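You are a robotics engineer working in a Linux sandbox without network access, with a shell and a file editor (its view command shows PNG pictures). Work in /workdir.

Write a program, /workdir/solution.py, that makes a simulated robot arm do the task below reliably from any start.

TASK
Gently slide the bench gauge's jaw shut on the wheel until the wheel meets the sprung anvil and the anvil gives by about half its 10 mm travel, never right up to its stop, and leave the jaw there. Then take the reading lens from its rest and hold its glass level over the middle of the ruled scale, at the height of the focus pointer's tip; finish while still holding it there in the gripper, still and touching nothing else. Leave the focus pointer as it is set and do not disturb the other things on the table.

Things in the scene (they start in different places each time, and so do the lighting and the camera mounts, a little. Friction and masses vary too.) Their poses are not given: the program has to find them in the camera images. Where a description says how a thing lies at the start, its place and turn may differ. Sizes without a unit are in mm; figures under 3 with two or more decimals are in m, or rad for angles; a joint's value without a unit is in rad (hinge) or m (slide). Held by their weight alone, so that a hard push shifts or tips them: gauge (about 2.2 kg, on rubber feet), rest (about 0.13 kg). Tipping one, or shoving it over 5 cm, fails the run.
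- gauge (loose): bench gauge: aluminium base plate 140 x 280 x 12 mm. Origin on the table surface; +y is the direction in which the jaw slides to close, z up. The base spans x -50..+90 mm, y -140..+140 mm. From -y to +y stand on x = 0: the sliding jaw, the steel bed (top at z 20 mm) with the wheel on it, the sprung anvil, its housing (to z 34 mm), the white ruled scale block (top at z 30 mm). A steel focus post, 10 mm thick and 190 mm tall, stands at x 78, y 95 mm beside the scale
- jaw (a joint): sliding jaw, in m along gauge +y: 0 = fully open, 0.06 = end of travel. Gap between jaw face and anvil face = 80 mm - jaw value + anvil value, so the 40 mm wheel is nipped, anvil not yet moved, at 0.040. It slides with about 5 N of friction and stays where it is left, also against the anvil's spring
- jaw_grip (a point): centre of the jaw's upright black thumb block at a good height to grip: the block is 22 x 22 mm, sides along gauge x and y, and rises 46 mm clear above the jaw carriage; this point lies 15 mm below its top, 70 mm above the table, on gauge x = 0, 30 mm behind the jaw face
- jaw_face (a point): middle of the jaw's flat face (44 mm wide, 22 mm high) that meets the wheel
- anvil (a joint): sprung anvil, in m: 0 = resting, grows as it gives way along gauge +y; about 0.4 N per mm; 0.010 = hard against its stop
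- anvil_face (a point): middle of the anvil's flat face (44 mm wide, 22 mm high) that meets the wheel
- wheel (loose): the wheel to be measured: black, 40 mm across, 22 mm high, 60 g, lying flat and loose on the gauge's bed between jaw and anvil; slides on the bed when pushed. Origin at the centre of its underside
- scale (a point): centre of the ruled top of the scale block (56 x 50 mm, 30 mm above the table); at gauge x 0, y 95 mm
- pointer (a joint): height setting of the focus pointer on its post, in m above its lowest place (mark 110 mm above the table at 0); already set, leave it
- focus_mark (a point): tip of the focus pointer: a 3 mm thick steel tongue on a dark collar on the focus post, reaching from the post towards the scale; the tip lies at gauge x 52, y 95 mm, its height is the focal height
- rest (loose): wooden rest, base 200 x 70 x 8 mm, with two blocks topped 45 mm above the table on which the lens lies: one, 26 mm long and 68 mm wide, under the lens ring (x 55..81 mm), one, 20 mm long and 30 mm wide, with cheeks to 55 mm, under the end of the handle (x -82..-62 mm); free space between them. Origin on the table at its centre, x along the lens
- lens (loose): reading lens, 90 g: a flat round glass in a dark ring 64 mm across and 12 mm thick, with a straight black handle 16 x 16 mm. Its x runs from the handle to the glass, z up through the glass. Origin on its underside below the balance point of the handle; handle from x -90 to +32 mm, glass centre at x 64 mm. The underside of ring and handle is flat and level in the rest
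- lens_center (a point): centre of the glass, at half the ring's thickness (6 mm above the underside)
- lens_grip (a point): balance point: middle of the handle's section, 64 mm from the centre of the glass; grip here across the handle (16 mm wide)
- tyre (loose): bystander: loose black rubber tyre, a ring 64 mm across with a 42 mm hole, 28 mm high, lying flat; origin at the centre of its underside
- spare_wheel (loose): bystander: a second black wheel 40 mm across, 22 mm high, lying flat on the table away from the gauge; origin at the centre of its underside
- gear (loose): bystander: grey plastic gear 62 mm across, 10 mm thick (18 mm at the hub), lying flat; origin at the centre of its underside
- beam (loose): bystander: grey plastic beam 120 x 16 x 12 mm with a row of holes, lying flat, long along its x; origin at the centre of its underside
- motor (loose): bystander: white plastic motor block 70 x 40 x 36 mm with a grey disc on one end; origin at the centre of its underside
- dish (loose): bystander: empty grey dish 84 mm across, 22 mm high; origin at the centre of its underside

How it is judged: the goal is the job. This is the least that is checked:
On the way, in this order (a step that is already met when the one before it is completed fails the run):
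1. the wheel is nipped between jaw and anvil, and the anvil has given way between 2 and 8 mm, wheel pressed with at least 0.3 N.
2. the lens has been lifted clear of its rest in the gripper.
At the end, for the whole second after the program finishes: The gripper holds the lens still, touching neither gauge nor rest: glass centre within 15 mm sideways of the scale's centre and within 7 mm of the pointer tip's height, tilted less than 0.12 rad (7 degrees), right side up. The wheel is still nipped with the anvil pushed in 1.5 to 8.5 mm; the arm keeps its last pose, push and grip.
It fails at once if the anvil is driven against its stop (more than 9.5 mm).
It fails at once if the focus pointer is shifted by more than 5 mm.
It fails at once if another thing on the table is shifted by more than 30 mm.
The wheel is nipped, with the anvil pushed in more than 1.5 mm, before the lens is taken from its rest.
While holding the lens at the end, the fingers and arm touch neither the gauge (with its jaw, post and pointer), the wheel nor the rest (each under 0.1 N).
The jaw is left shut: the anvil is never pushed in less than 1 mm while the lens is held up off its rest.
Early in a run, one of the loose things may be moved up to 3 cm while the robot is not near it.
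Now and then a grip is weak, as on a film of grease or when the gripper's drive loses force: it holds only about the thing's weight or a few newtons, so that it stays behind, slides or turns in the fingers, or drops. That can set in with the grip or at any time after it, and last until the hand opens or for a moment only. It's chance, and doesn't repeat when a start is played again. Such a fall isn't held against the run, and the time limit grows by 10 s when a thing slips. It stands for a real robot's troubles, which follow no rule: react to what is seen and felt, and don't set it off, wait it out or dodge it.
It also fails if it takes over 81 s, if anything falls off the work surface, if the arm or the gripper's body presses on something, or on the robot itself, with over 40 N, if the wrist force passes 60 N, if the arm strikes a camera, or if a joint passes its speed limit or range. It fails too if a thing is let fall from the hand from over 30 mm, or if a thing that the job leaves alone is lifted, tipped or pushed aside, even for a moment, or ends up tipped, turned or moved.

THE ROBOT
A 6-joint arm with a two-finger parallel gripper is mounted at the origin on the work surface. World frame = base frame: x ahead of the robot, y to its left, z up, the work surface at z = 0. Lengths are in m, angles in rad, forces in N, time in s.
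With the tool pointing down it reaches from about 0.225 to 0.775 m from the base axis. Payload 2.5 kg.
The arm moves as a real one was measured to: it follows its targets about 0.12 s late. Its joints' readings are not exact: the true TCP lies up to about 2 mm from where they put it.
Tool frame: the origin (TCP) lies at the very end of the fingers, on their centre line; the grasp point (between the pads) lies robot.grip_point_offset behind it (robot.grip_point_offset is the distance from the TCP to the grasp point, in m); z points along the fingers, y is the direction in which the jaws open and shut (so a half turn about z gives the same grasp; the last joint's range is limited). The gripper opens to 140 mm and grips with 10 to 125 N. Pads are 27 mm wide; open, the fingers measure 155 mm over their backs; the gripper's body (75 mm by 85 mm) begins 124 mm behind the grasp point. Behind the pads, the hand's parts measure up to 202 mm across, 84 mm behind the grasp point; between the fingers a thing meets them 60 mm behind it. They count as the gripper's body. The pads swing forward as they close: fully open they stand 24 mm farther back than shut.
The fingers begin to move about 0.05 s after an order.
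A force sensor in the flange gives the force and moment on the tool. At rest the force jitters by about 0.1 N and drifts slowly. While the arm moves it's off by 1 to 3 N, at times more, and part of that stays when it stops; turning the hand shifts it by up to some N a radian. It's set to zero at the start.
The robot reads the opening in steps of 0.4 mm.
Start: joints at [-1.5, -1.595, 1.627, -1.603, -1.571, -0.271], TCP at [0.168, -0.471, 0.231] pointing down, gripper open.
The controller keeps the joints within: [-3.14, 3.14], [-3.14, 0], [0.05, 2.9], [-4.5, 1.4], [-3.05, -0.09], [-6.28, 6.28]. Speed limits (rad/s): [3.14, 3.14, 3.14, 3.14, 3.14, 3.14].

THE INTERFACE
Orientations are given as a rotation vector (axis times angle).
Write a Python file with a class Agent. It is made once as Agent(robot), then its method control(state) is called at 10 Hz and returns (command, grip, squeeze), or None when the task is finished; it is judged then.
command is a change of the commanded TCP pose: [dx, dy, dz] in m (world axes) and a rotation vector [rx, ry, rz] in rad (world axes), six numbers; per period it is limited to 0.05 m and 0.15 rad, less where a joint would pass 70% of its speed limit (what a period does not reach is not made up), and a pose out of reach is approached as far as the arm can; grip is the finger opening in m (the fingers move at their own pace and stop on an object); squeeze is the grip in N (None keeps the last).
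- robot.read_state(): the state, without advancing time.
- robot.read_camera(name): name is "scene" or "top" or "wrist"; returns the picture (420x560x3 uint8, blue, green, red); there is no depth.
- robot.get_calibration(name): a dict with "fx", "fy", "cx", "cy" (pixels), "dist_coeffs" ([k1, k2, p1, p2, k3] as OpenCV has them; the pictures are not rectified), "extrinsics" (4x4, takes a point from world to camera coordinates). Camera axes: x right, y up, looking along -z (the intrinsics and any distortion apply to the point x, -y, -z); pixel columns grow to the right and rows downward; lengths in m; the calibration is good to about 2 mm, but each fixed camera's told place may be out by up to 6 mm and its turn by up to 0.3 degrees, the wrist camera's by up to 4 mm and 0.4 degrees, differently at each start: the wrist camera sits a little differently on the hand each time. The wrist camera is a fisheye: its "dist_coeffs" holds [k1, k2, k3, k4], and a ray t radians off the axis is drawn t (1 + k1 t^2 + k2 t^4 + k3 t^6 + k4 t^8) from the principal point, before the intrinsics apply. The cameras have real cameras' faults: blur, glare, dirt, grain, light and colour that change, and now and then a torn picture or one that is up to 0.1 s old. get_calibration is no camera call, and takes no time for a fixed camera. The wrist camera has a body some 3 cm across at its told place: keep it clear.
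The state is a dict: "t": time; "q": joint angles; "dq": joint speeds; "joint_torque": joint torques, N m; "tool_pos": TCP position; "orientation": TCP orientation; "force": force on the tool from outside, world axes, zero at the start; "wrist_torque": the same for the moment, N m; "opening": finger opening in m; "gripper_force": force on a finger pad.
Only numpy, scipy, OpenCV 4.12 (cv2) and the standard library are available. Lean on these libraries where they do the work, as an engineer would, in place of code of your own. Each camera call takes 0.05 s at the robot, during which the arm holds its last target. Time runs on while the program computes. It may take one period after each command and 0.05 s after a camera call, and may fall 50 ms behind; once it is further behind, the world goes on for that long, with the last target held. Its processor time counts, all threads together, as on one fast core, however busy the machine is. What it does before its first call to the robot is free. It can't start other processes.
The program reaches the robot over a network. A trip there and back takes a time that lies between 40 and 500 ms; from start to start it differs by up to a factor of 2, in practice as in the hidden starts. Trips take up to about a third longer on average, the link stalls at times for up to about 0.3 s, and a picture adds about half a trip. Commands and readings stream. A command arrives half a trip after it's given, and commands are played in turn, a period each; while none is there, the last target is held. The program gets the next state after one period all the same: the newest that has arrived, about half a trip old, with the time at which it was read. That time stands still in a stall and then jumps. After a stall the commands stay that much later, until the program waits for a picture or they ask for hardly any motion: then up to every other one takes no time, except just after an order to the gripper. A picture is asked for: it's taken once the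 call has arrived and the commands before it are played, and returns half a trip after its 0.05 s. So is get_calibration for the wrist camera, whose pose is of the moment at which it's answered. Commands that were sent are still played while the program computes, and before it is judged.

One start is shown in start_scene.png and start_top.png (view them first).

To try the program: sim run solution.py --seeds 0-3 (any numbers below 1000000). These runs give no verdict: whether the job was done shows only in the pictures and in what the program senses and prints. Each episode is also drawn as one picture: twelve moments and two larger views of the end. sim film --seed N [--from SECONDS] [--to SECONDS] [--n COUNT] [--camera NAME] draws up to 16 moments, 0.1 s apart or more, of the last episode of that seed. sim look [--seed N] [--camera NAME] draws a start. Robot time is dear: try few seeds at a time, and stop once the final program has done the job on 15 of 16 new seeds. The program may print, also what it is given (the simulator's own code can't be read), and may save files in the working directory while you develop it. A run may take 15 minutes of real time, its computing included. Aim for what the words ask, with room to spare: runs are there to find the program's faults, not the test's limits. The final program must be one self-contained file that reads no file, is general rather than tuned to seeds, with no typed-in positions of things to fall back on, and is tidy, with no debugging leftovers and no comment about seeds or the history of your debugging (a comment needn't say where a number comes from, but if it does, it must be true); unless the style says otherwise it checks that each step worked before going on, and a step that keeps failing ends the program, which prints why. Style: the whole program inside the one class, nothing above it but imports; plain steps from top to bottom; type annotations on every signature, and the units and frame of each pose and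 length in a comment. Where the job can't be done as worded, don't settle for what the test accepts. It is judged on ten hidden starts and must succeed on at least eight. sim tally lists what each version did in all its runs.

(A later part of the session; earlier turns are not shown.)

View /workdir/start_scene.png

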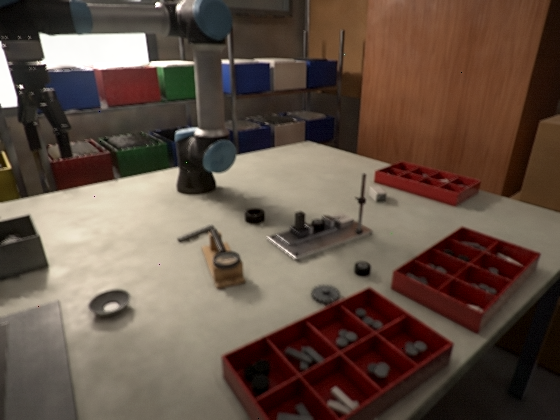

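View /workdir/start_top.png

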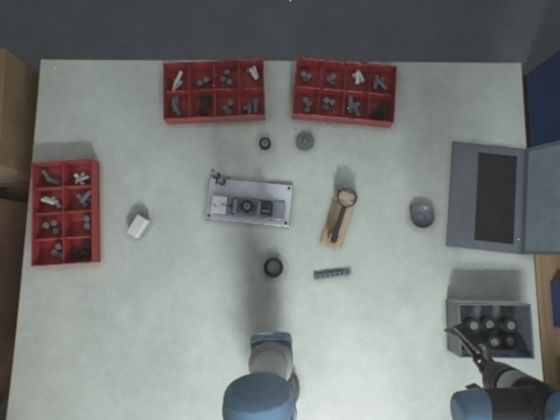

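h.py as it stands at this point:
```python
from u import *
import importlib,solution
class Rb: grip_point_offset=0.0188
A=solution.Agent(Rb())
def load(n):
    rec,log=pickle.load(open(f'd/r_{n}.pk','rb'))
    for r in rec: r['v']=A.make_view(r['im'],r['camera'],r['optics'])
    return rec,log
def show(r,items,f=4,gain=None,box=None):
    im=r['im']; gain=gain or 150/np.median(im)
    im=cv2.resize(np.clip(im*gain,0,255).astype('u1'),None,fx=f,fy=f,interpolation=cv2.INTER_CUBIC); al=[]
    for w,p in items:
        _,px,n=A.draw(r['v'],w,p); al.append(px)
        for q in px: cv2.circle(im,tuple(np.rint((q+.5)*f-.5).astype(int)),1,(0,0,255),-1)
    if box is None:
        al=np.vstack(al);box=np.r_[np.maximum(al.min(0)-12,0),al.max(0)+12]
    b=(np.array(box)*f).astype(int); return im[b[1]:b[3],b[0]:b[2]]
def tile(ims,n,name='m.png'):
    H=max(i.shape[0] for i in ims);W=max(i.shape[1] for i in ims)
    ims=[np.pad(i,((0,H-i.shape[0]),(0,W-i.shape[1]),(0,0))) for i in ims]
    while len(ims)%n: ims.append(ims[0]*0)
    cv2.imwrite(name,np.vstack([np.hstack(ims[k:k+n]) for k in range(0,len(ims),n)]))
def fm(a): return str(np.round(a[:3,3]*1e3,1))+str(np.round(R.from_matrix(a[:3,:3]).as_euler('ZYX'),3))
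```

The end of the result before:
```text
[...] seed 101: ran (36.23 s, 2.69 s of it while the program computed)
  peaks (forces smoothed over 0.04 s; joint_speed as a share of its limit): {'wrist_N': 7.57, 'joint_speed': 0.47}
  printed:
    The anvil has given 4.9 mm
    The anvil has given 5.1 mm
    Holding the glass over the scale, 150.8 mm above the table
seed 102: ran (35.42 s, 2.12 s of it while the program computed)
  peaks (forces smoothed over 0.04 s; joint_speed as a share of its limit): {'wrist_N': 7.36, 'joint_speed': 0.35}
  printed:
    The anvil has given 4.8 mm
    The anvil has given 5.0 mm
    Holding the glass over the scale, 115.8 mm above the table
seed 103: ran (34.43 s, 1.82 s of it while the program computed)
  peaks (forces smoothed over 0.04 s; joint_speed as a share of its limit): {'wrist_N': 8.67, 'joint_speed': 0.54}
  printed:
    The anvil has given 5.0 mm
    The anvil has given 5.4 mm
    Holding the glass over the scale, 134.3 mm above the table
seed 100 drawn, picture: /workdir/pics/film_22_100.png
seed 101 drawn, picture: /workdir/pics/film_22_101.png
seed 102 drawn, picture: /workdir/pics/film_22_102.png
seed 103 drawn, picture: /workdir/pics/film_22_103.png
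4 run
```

```bash
cd /workdir; sim run solution.py --seeds 104-109 | grep -v drawn; cat > ends.py <<'E'
import cv2,glob,sys,numpy as np,os
ims=[]
for s in sys.argv[1:]:
    f=max(glob.glob(f'pics/film_*_{s}.png'),key=os.path.getmtime); I=cv2.imread(f)
    a=np.hstack([cv2.resize(I[760:940,220:420],(333,300)),cv2.resize(I[0:225,0:300],(400,300)),cv2.resize(I[450:675,900:1200],(400,300)),cv2.resize(I[740:1040,700:1100],(400,300))])
    cv2.putText(a,s,(5,25),0,.8,(0,0,255),2); ims.append(a)
cv2.imwrite('m.png',np.vstack(ims))
E
python3 ends.py 100 101 102 103 104; cp m.png m2.png; python3 ends.py 105 106 107 108 109
```

View /workdir/m2.png

View /workdir/m.png

```text
seed 104: ran (35.51 s, 2.11 s of it while the program computed)
  peaks (forces smoothed over 0.04 s; joint_speed as a share of its limit): {'wrist_N': 7.67, 'joint_speed': 0.36}
  printed:
    The anvil has given 5.1 mm
    The anvil has given 5.1 mm
    Holding the glass over the scale, 113.5 mm above the table
seed 105: ran (46.93 s, 2.28 s of it while the program computed)
  peaks (forces smoothed over 0.04 s; joint_speed as a share of its limit): {'wrist_N': 7.78, 'joint_speed': 0.37}
  printed:
    The anvil has given 5.3 mm
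    Slip: the squeeze has faded
    The anvil has given 5.3 mm
    Holding the glass over the scale, 138.3 mm above the table
seed 106: ran (35.18 s, 2.31 s of it while the program computed)
  peaks (forces smoothed over 0.04 s; joint_speed as a share of its limit): {'wrist_N': 7.72, 'joint_speed': 0.44}
  printed:
    The anvil has given 4.8 mm
    The anvil has given 4.9 mm
    Holding the glass over the scale, 142.3 mm above the table
seed 107: ran (35.51 s, 2.23 s of it while the program computed)
  peaks (forces smoothed over 0.04 s; joint_speed as a share of its limit): {'wrist_N': 7.35, 'joint_speed': 0.35}
  printed:
    The anvil has given 4.9 mm
    The anvil has given 4.8 mm
    Holding the glass over the scale, 121.8 mm above the table
seed 108: ran (35.18 s, 2.0 s of it while the program computed)
  peaks (forces smoothed over 0.04 s; joint_speed as a share of its limit): {'wrist_N': 7.73, 'joint_speed': 0.36}
  printed:
    The anvil has given 4.9 mm
    The anvil has given 5.1 mm
    Holding the glass over the scale, 136.8 mm above the table
seed 109: ran (34.33 s, 2.43 s of it while the program computed)
  peaks (forces smoothed over 0.04 s; joint_speed as a share of its limit): {'wrist_N': 8.24, 'joint_speed': 0.53}
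  printed:
    The anvil has given 4.9 mm
    The anvil has given 4.9 mm
    Holding the glass over the scale, 159.0 mm above the table
6 run
```

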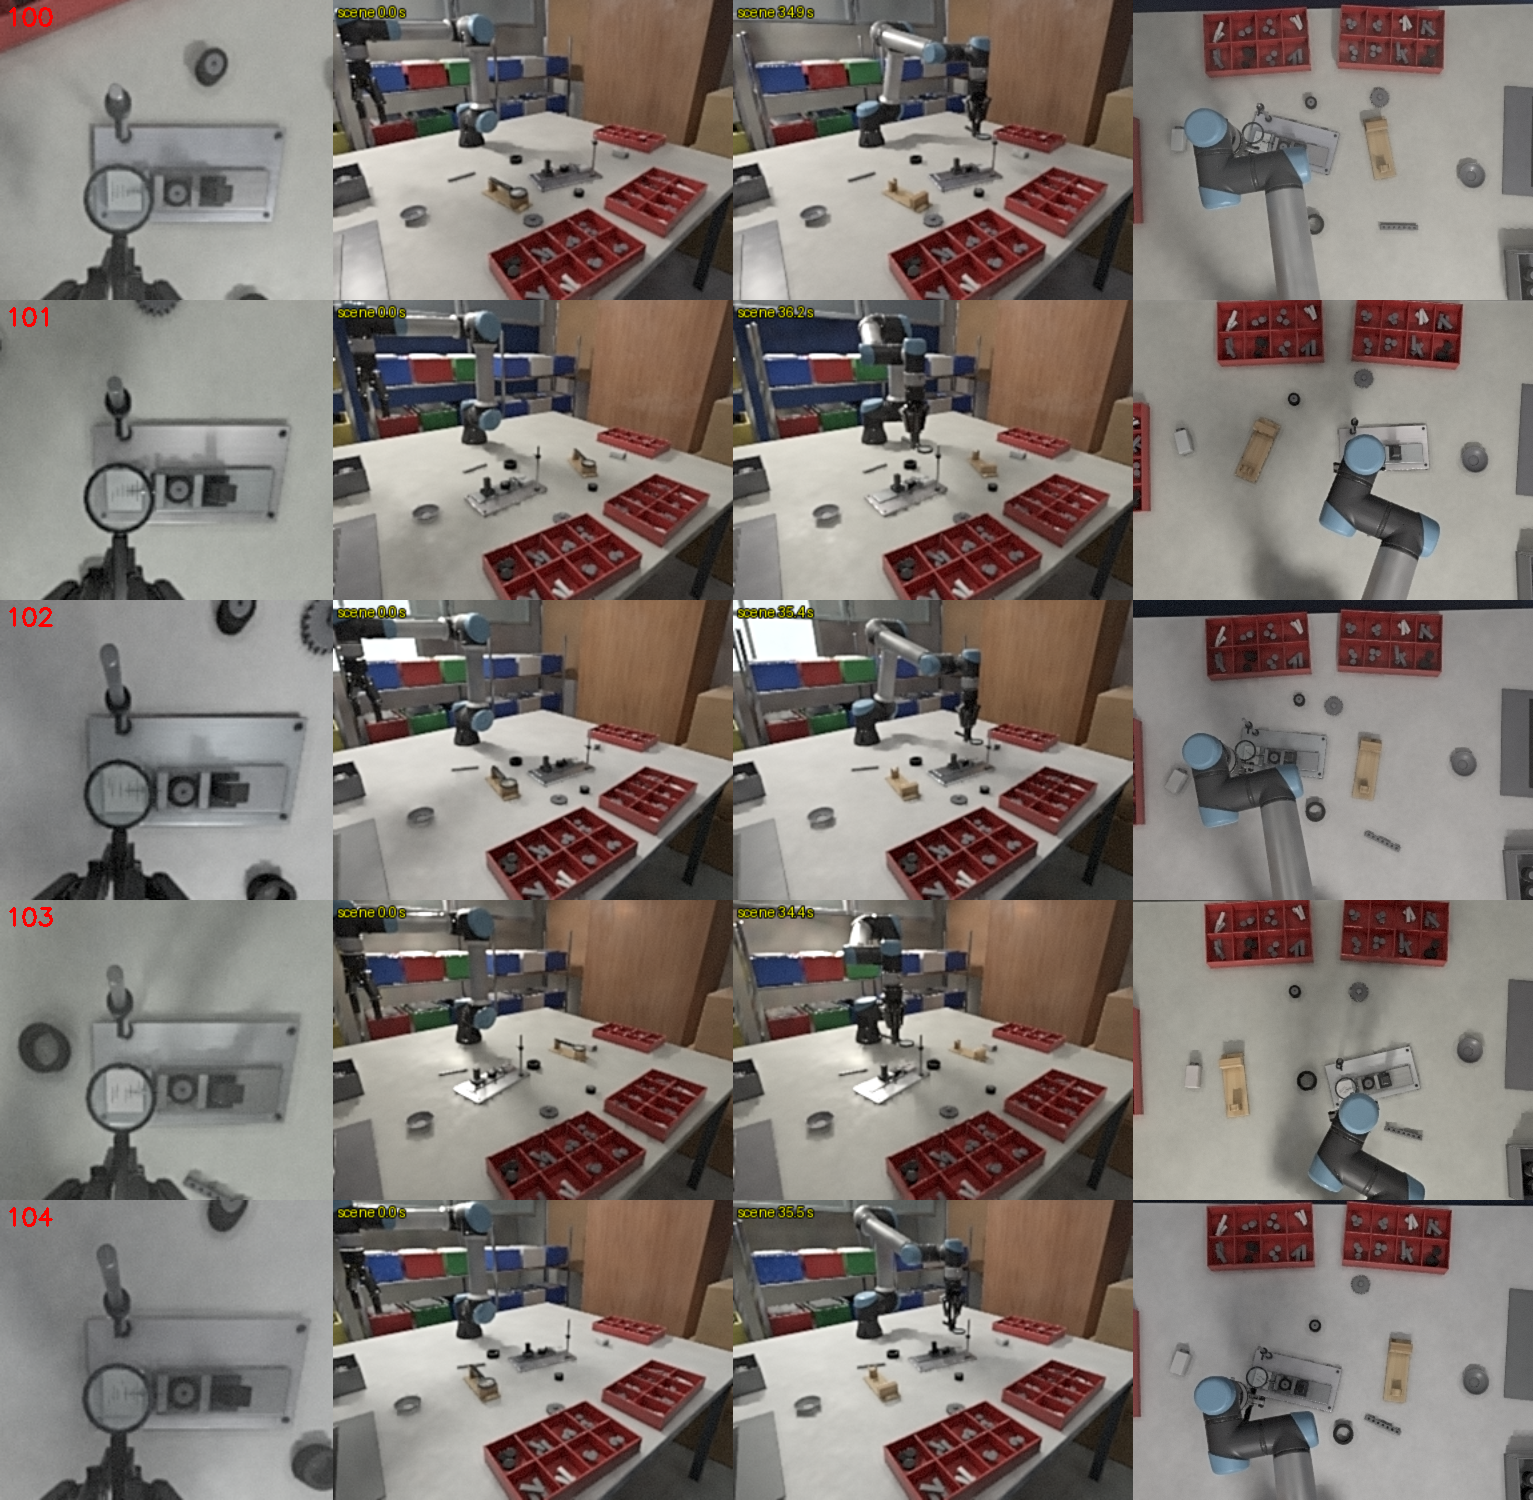

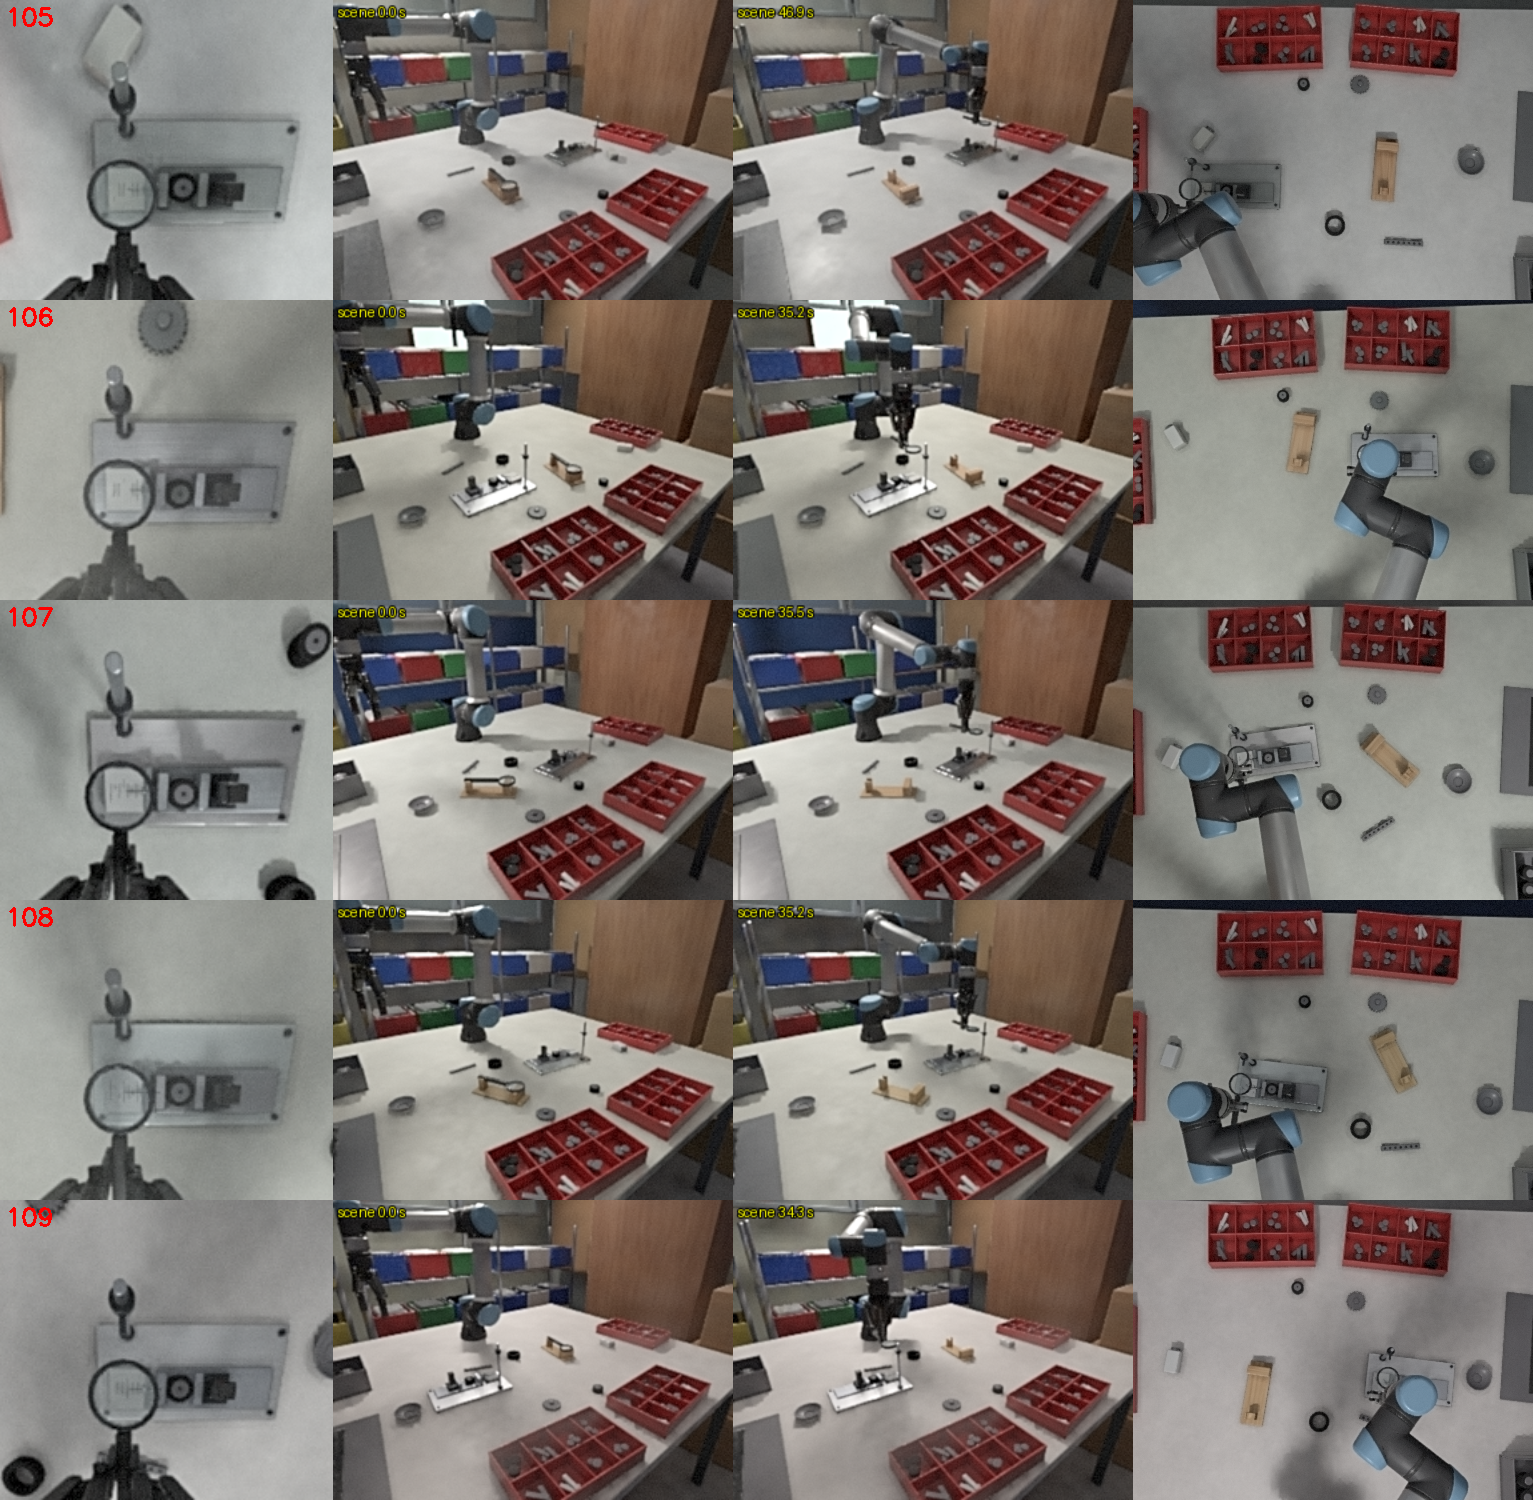

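```bash
cd /workdir; sim run solution.py --seeds 110-115 | grep -v drawn; python3 ends.py 110 111 112 113 114 115; sim tally
```

View /workdir/m.png

```text
seed 110: ran (34.06 s, 2.18 s of it while the program computed)
  peaks (forces smoothed over 0.04 s; joint_speed as a share of its limit): {'wrist_N': 8.13, 'joint_speed': 0.45}
  printed:
    The anvil has given 4.9 mm
    The anvil has given 5.4 mm
    Holding the glass over the scale, 136.5 mm above the table
seed 111: ran (34.84 s, 2.3 s of it while the program computed)
  peaks (forces smoothed over 0.04 s; joint_speed as a share of its limit): {'wrist_N': 8.47, 'joint_speed': 0.35}
  printed:
    The anvil has given 4.8 mm
    The anvil has given 5.0 mm
    Holding the glass over the scale, 127.3 mm above the table
seed 112: ran (36.41 s, 2.21 s of it while the program computed)
  peaks (forces smoothed over 0.04 s; joint_speed as a share of its limit): {'wrist_N': 8.16, 'joint_speed': 0.36}
  printed:
    The anvil has given 4.9 mm
    The anvil has given 4.9 mm
    Holding the glass over the scale, 113.0 mm above the table
seed 113: ran (37.63 s, 2.49 s of it while the program computed)
  peaks (forces smoothed over 0.04 s; joint_speed as a share of its limit): {'wrist_N': 7.35, 'joint_speed': 0.35}
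  printed:
    The anvil has given 4.9 mm
    The anvil has given 4.7 mm
    Holding the glass over the scale, 134.0 mm above the table
seed 114: ran (35.98 s, 2.47 s of it while the program computed)
  peaks (forces smoothed over 0.04 s; joint_speed as a share of its limit): {'wrist_N': 7.8, 'joint_speed': 0.41}
  printed:
    The anvil has given 4.4 mm
    The anvil has given 4.8 mm
    Holding the glass over the scale, 118.0 mm above the table
seed 115: ran (34.13 s, 2.06 s of it while the program computed)
  peaks (forces smoothed over 0.04 s; joint_speed as a share of its limit): {'wrist_N': 8.46, 'joint_speed': 0.39}
  printed:
    The anvil has given 4.7 mm
    The anvil has given 4.7 mm
    Holding the glass over the scale, 117.5 mm above the table
6 run
version 1, p0.py: 1 runs, on seeds 1; peak wrist force 0 N, highest fall 0 mm, largest shift of a thing to be left alone 0 mm
version 2, p1.py: 1 runs, on seeds 1; peak wrist force 2 N, highest fall 0 mm, largest shift of a thing to be left alone 0 mm
version 3, dev.py: 2 runs, on seeds 2-3; peak wrist force 9 N, highest fall 0 mm, largest shift of a thing to be left alone 0 mm
version 4, dev.py: 6 runs, on seeds 10-14,39; peak wrist force 9 N, highest fall 0 mm, largest shift of a thing to be left alone 2 mm
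version 5, dev.py: 3 runs, on seeds 12,21-22; peak wrist force 9 N, highest fall 0 mm, largest shift of a thing to be left alone 0 mm
version 6, devi.py: 2 runs, on seeds 23,27; peak wrist force 9 N, highest fall 96 mm, largest shift of a thing to be left alone 0 mm
version 7, devi.py: 1 runs, on seeds 24; peak wrist force 8 N, highest fall 82 mm, largest shift of a thing to be left alone 2 mm
version 8, devi.py: 1 runs, on seeds 26; peak wrist force 8 N, highest fall 48 mm, largest shift of a thing to be left alone 0 mm
version 9, devi.py: 1 runs, on seeds 28; peak wrist force 8 N, highest fall 0 mm, largest shift of a thing to be left alone 0 mm
version 10, solution.py as it stands: 16 runs, on seeds 100-115; peak wrist force 9 N, highest fall 0 mm, largest shift of a thing to be left alone 2 mm
```

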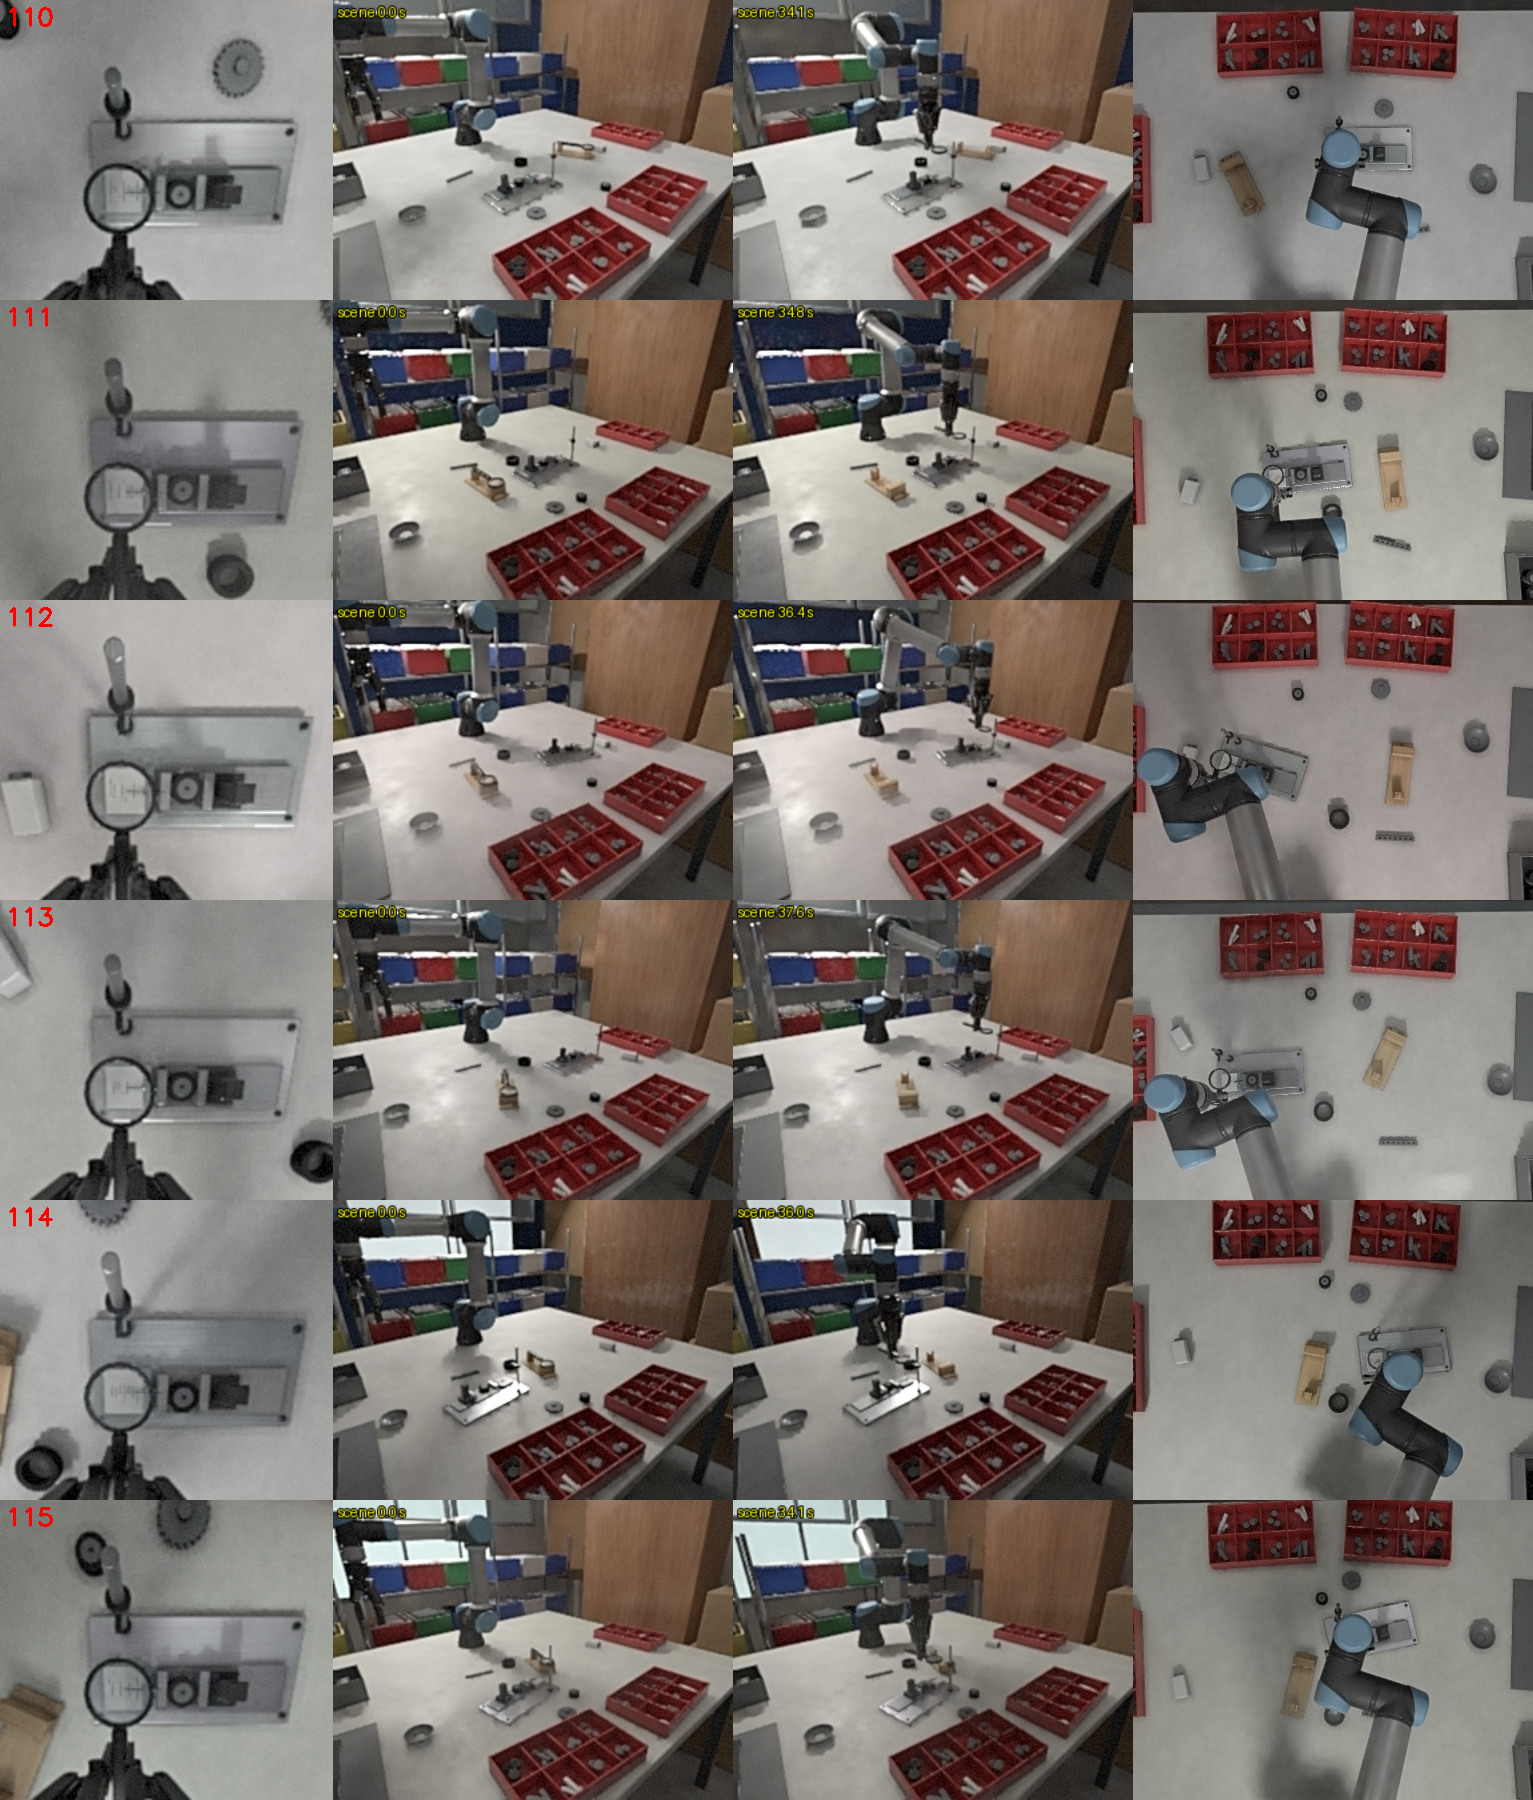

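```bash
cd /workdir; cat > t13.py <<'E'
from h import *
E=np.vstack([A.box((-100,100),(-35,35),(0,8),0,4),A.box((55,81),(-34,34),(45,45),0,3)])
for n in (51604,53153,26410,95085,48889,3692,1933,643):
    rec,_=load(n); W=[r for r in rec if len(r['v'].distortion)==4]
    k=[i for i,r in enumerate(W) if r['tool'][2,3]<.04][0]
    g=W[k]['tool']; p=A.pose((*g[:2,3],0),A.yaw(g)); print(n); ref=None
    for r in W[k-2:]:
        if np.linalg.norm((r['tool']-g)[:2,3])>.1: continue
        q,h=A.fit([r['v']],E,p,(.005,.005,.002,.002,.002,.03))
        print('   t=%.1f z=%.3f q=%.2f'%(r['state']['t'],r['tool'][2,3],q),fm(np.linalg.inv(p)@h))
E
python3 t13.py
```

```text
51604
   t=20.5 z=0.225 q=0.67 [-3.   2.4  2.7][-0.014  0.     0.   ]
   t=21.9 z=0.117 q=0.39 [-3.4  2.8 -0.4][-0.033  0.    -0.   ]
   t=24.9 z=0.034 q=0.47 [-2.9  0.7 -0.5][-0.012  0.001  0.   ]
   t=26.1 z=0.056 q=0.32 [-2.7 -0.7 -1.2][ 0.005 -0.    -0.   ]
53153
   t=21.5 z=0.225 q=0.47 [-2.5  1.   1. ][-0.007  0.     0.   ]
   t=22.9 z=0.117 q=0.51 [-2.   0.1 -1.3][-0.005  0.    -0.   ]
   t=25.8 z=0.034 q=0.54 [-2.  -0.1 -2.1][0.002 0.    0.   ]
   t=26.9 z=0.056 q=0.47 [-0.8 -0.4 -2.4][0.004 0.001 0.   ]
26410
   t=20.3 z=0.225 q=0.63 [ 0.3  1.2 -1.2][-0.011 -0.     0.   ]
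   t=21.9 z=0.120 q=0.62 [-0.   0.9 -2.3][-0.009 -0.     0.   ]
   t=24.9 z=0.034 q=0.52 [-0.3 -0.2  0. ][-0.001 -0.     0.   ]
   t=26.1 z=0.056 q=0.47 [-0.2  0.9 -0.9][-0.014 -0.     0.   ]
95085
   t=21.6 z=0.225 q=0.56 [ 0.1  2.2 -0.2][-0.02 -0.    0.  ]
   t=22.9 z=0.118 q=0.69 [-0.5  0.2 -2.1][-0.005  0.     0.   ]
   t=25.9 z=0.034 q=0.56 [-0.3  0.1 -0.8][-0.006 -0.     0.   ]
   t=27.0 z=0.056 q=0.44 [-0.1  0.4 -1.6][-0.01 -0.    0.  ]
48889
   t=20.8 z=0.225 q=0.45 [-0.5  1.5 -1.4][-0.017 -0.     0.   ]
   t=22.1 z=0.117 q=0.65 [-0.1  0.4 -1.9][-0.003  0.     0.   ]
   t=25.0 z=0.034 q=0.53 [ 0.4 -0.2 -0.1][-0.006  0.001  0.   ]
   t=26.2 z=0.056 q=0.45 [ 0.4 -0.4 -1.2][-0.005 -0.     0.   ]
3692
   t=24.6 z=0.225 q=0.62 [-1.2  0.6  2.8][ 0.009  0.    -0.   ]
   t=26.6 z=0.090 q=0.46 [-0.9  1.9 -2.4][-0.024  0.    -0.   ]
   t=29.4 z=0.034 q=0.46 [-0.8  0.3 -2.1][ 0.001 -0.     0.   ]
   t=32.1 z=0.225 q=0.56 [-2.4  0.2  1.8][ 0.026  0.    -0.   ]
   t=33.5 z=0.225 q=0.67 [-0.9 -0.   3.1][-0.002  0.    -0.   ]
   t=35.5 z=0.090 q=0.52 [-1.  -0.3 -2.7][ 0.005  0.    -0.   ]
   t=38.2 z=0.034 q=0.45 [-0.9  0.9 -3.1][ 0.01 -0.   -0.  ]
   t=39.4 z=0.054 q=0.39 [-1.  -0.1 -3.2][ 0.013 -0.    -0.   ]
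1933
   t=22.9 z=0.225 q=0.65 [-2.1 -1.6  3. ][0.016 0.    0.   ]
   t=24.9 z=0.090 q=0.56 [-1.4  0.5 -0.6][-0.007  0.    -0.   ]
   t=27.6 z=0.034 q=0.61 [-1.3 -0.2  1.3][-0.  0. -0.]
   t=28.7 z=0.054 q=0.47 [-1.2 -0.6 -1. ][ 0.004 -0.     0.   ]
643
   t=21.7 z=0.225 q=0.57 [0.8 0.7 2.4][-0.012  0.     0.   ]
   t=23.7 z=0.090 q=0.43 [ 0.1  1.3 -0.4][-0.025  0.    -0.   ]
   t=26.3 z=0.034 q=0.38 [-0.   0.8 -0.8][-0.008 -0.     0.   ]
   t=27.4 z=0.054 q=0.42 [-0.4  0.7 -2.8][-0.006  0.     0.   ]
   t=30.5 z=0.225 q=0.56 [0.5 3.4 4.2][ 0.005  0.    -0.   ]
   t=31.9 z=0.225 q=0.65 [0.2 0.9 3.6][-0.007  0.     0.   ]
   t=33.9 z=0.090 q=0.39 [ 0.4  1.2 -0.9][-0.023  0.    -0.   ]
   t=36.5 z=0.034 q=0.41 [ 0.   0.7 -1.5][-0.008 -0.     0.   ]
   t=37.6 z=0.054 q=0.36 [-0.2  0.3 -3.9][-0.01 -0.    0.  ]
```

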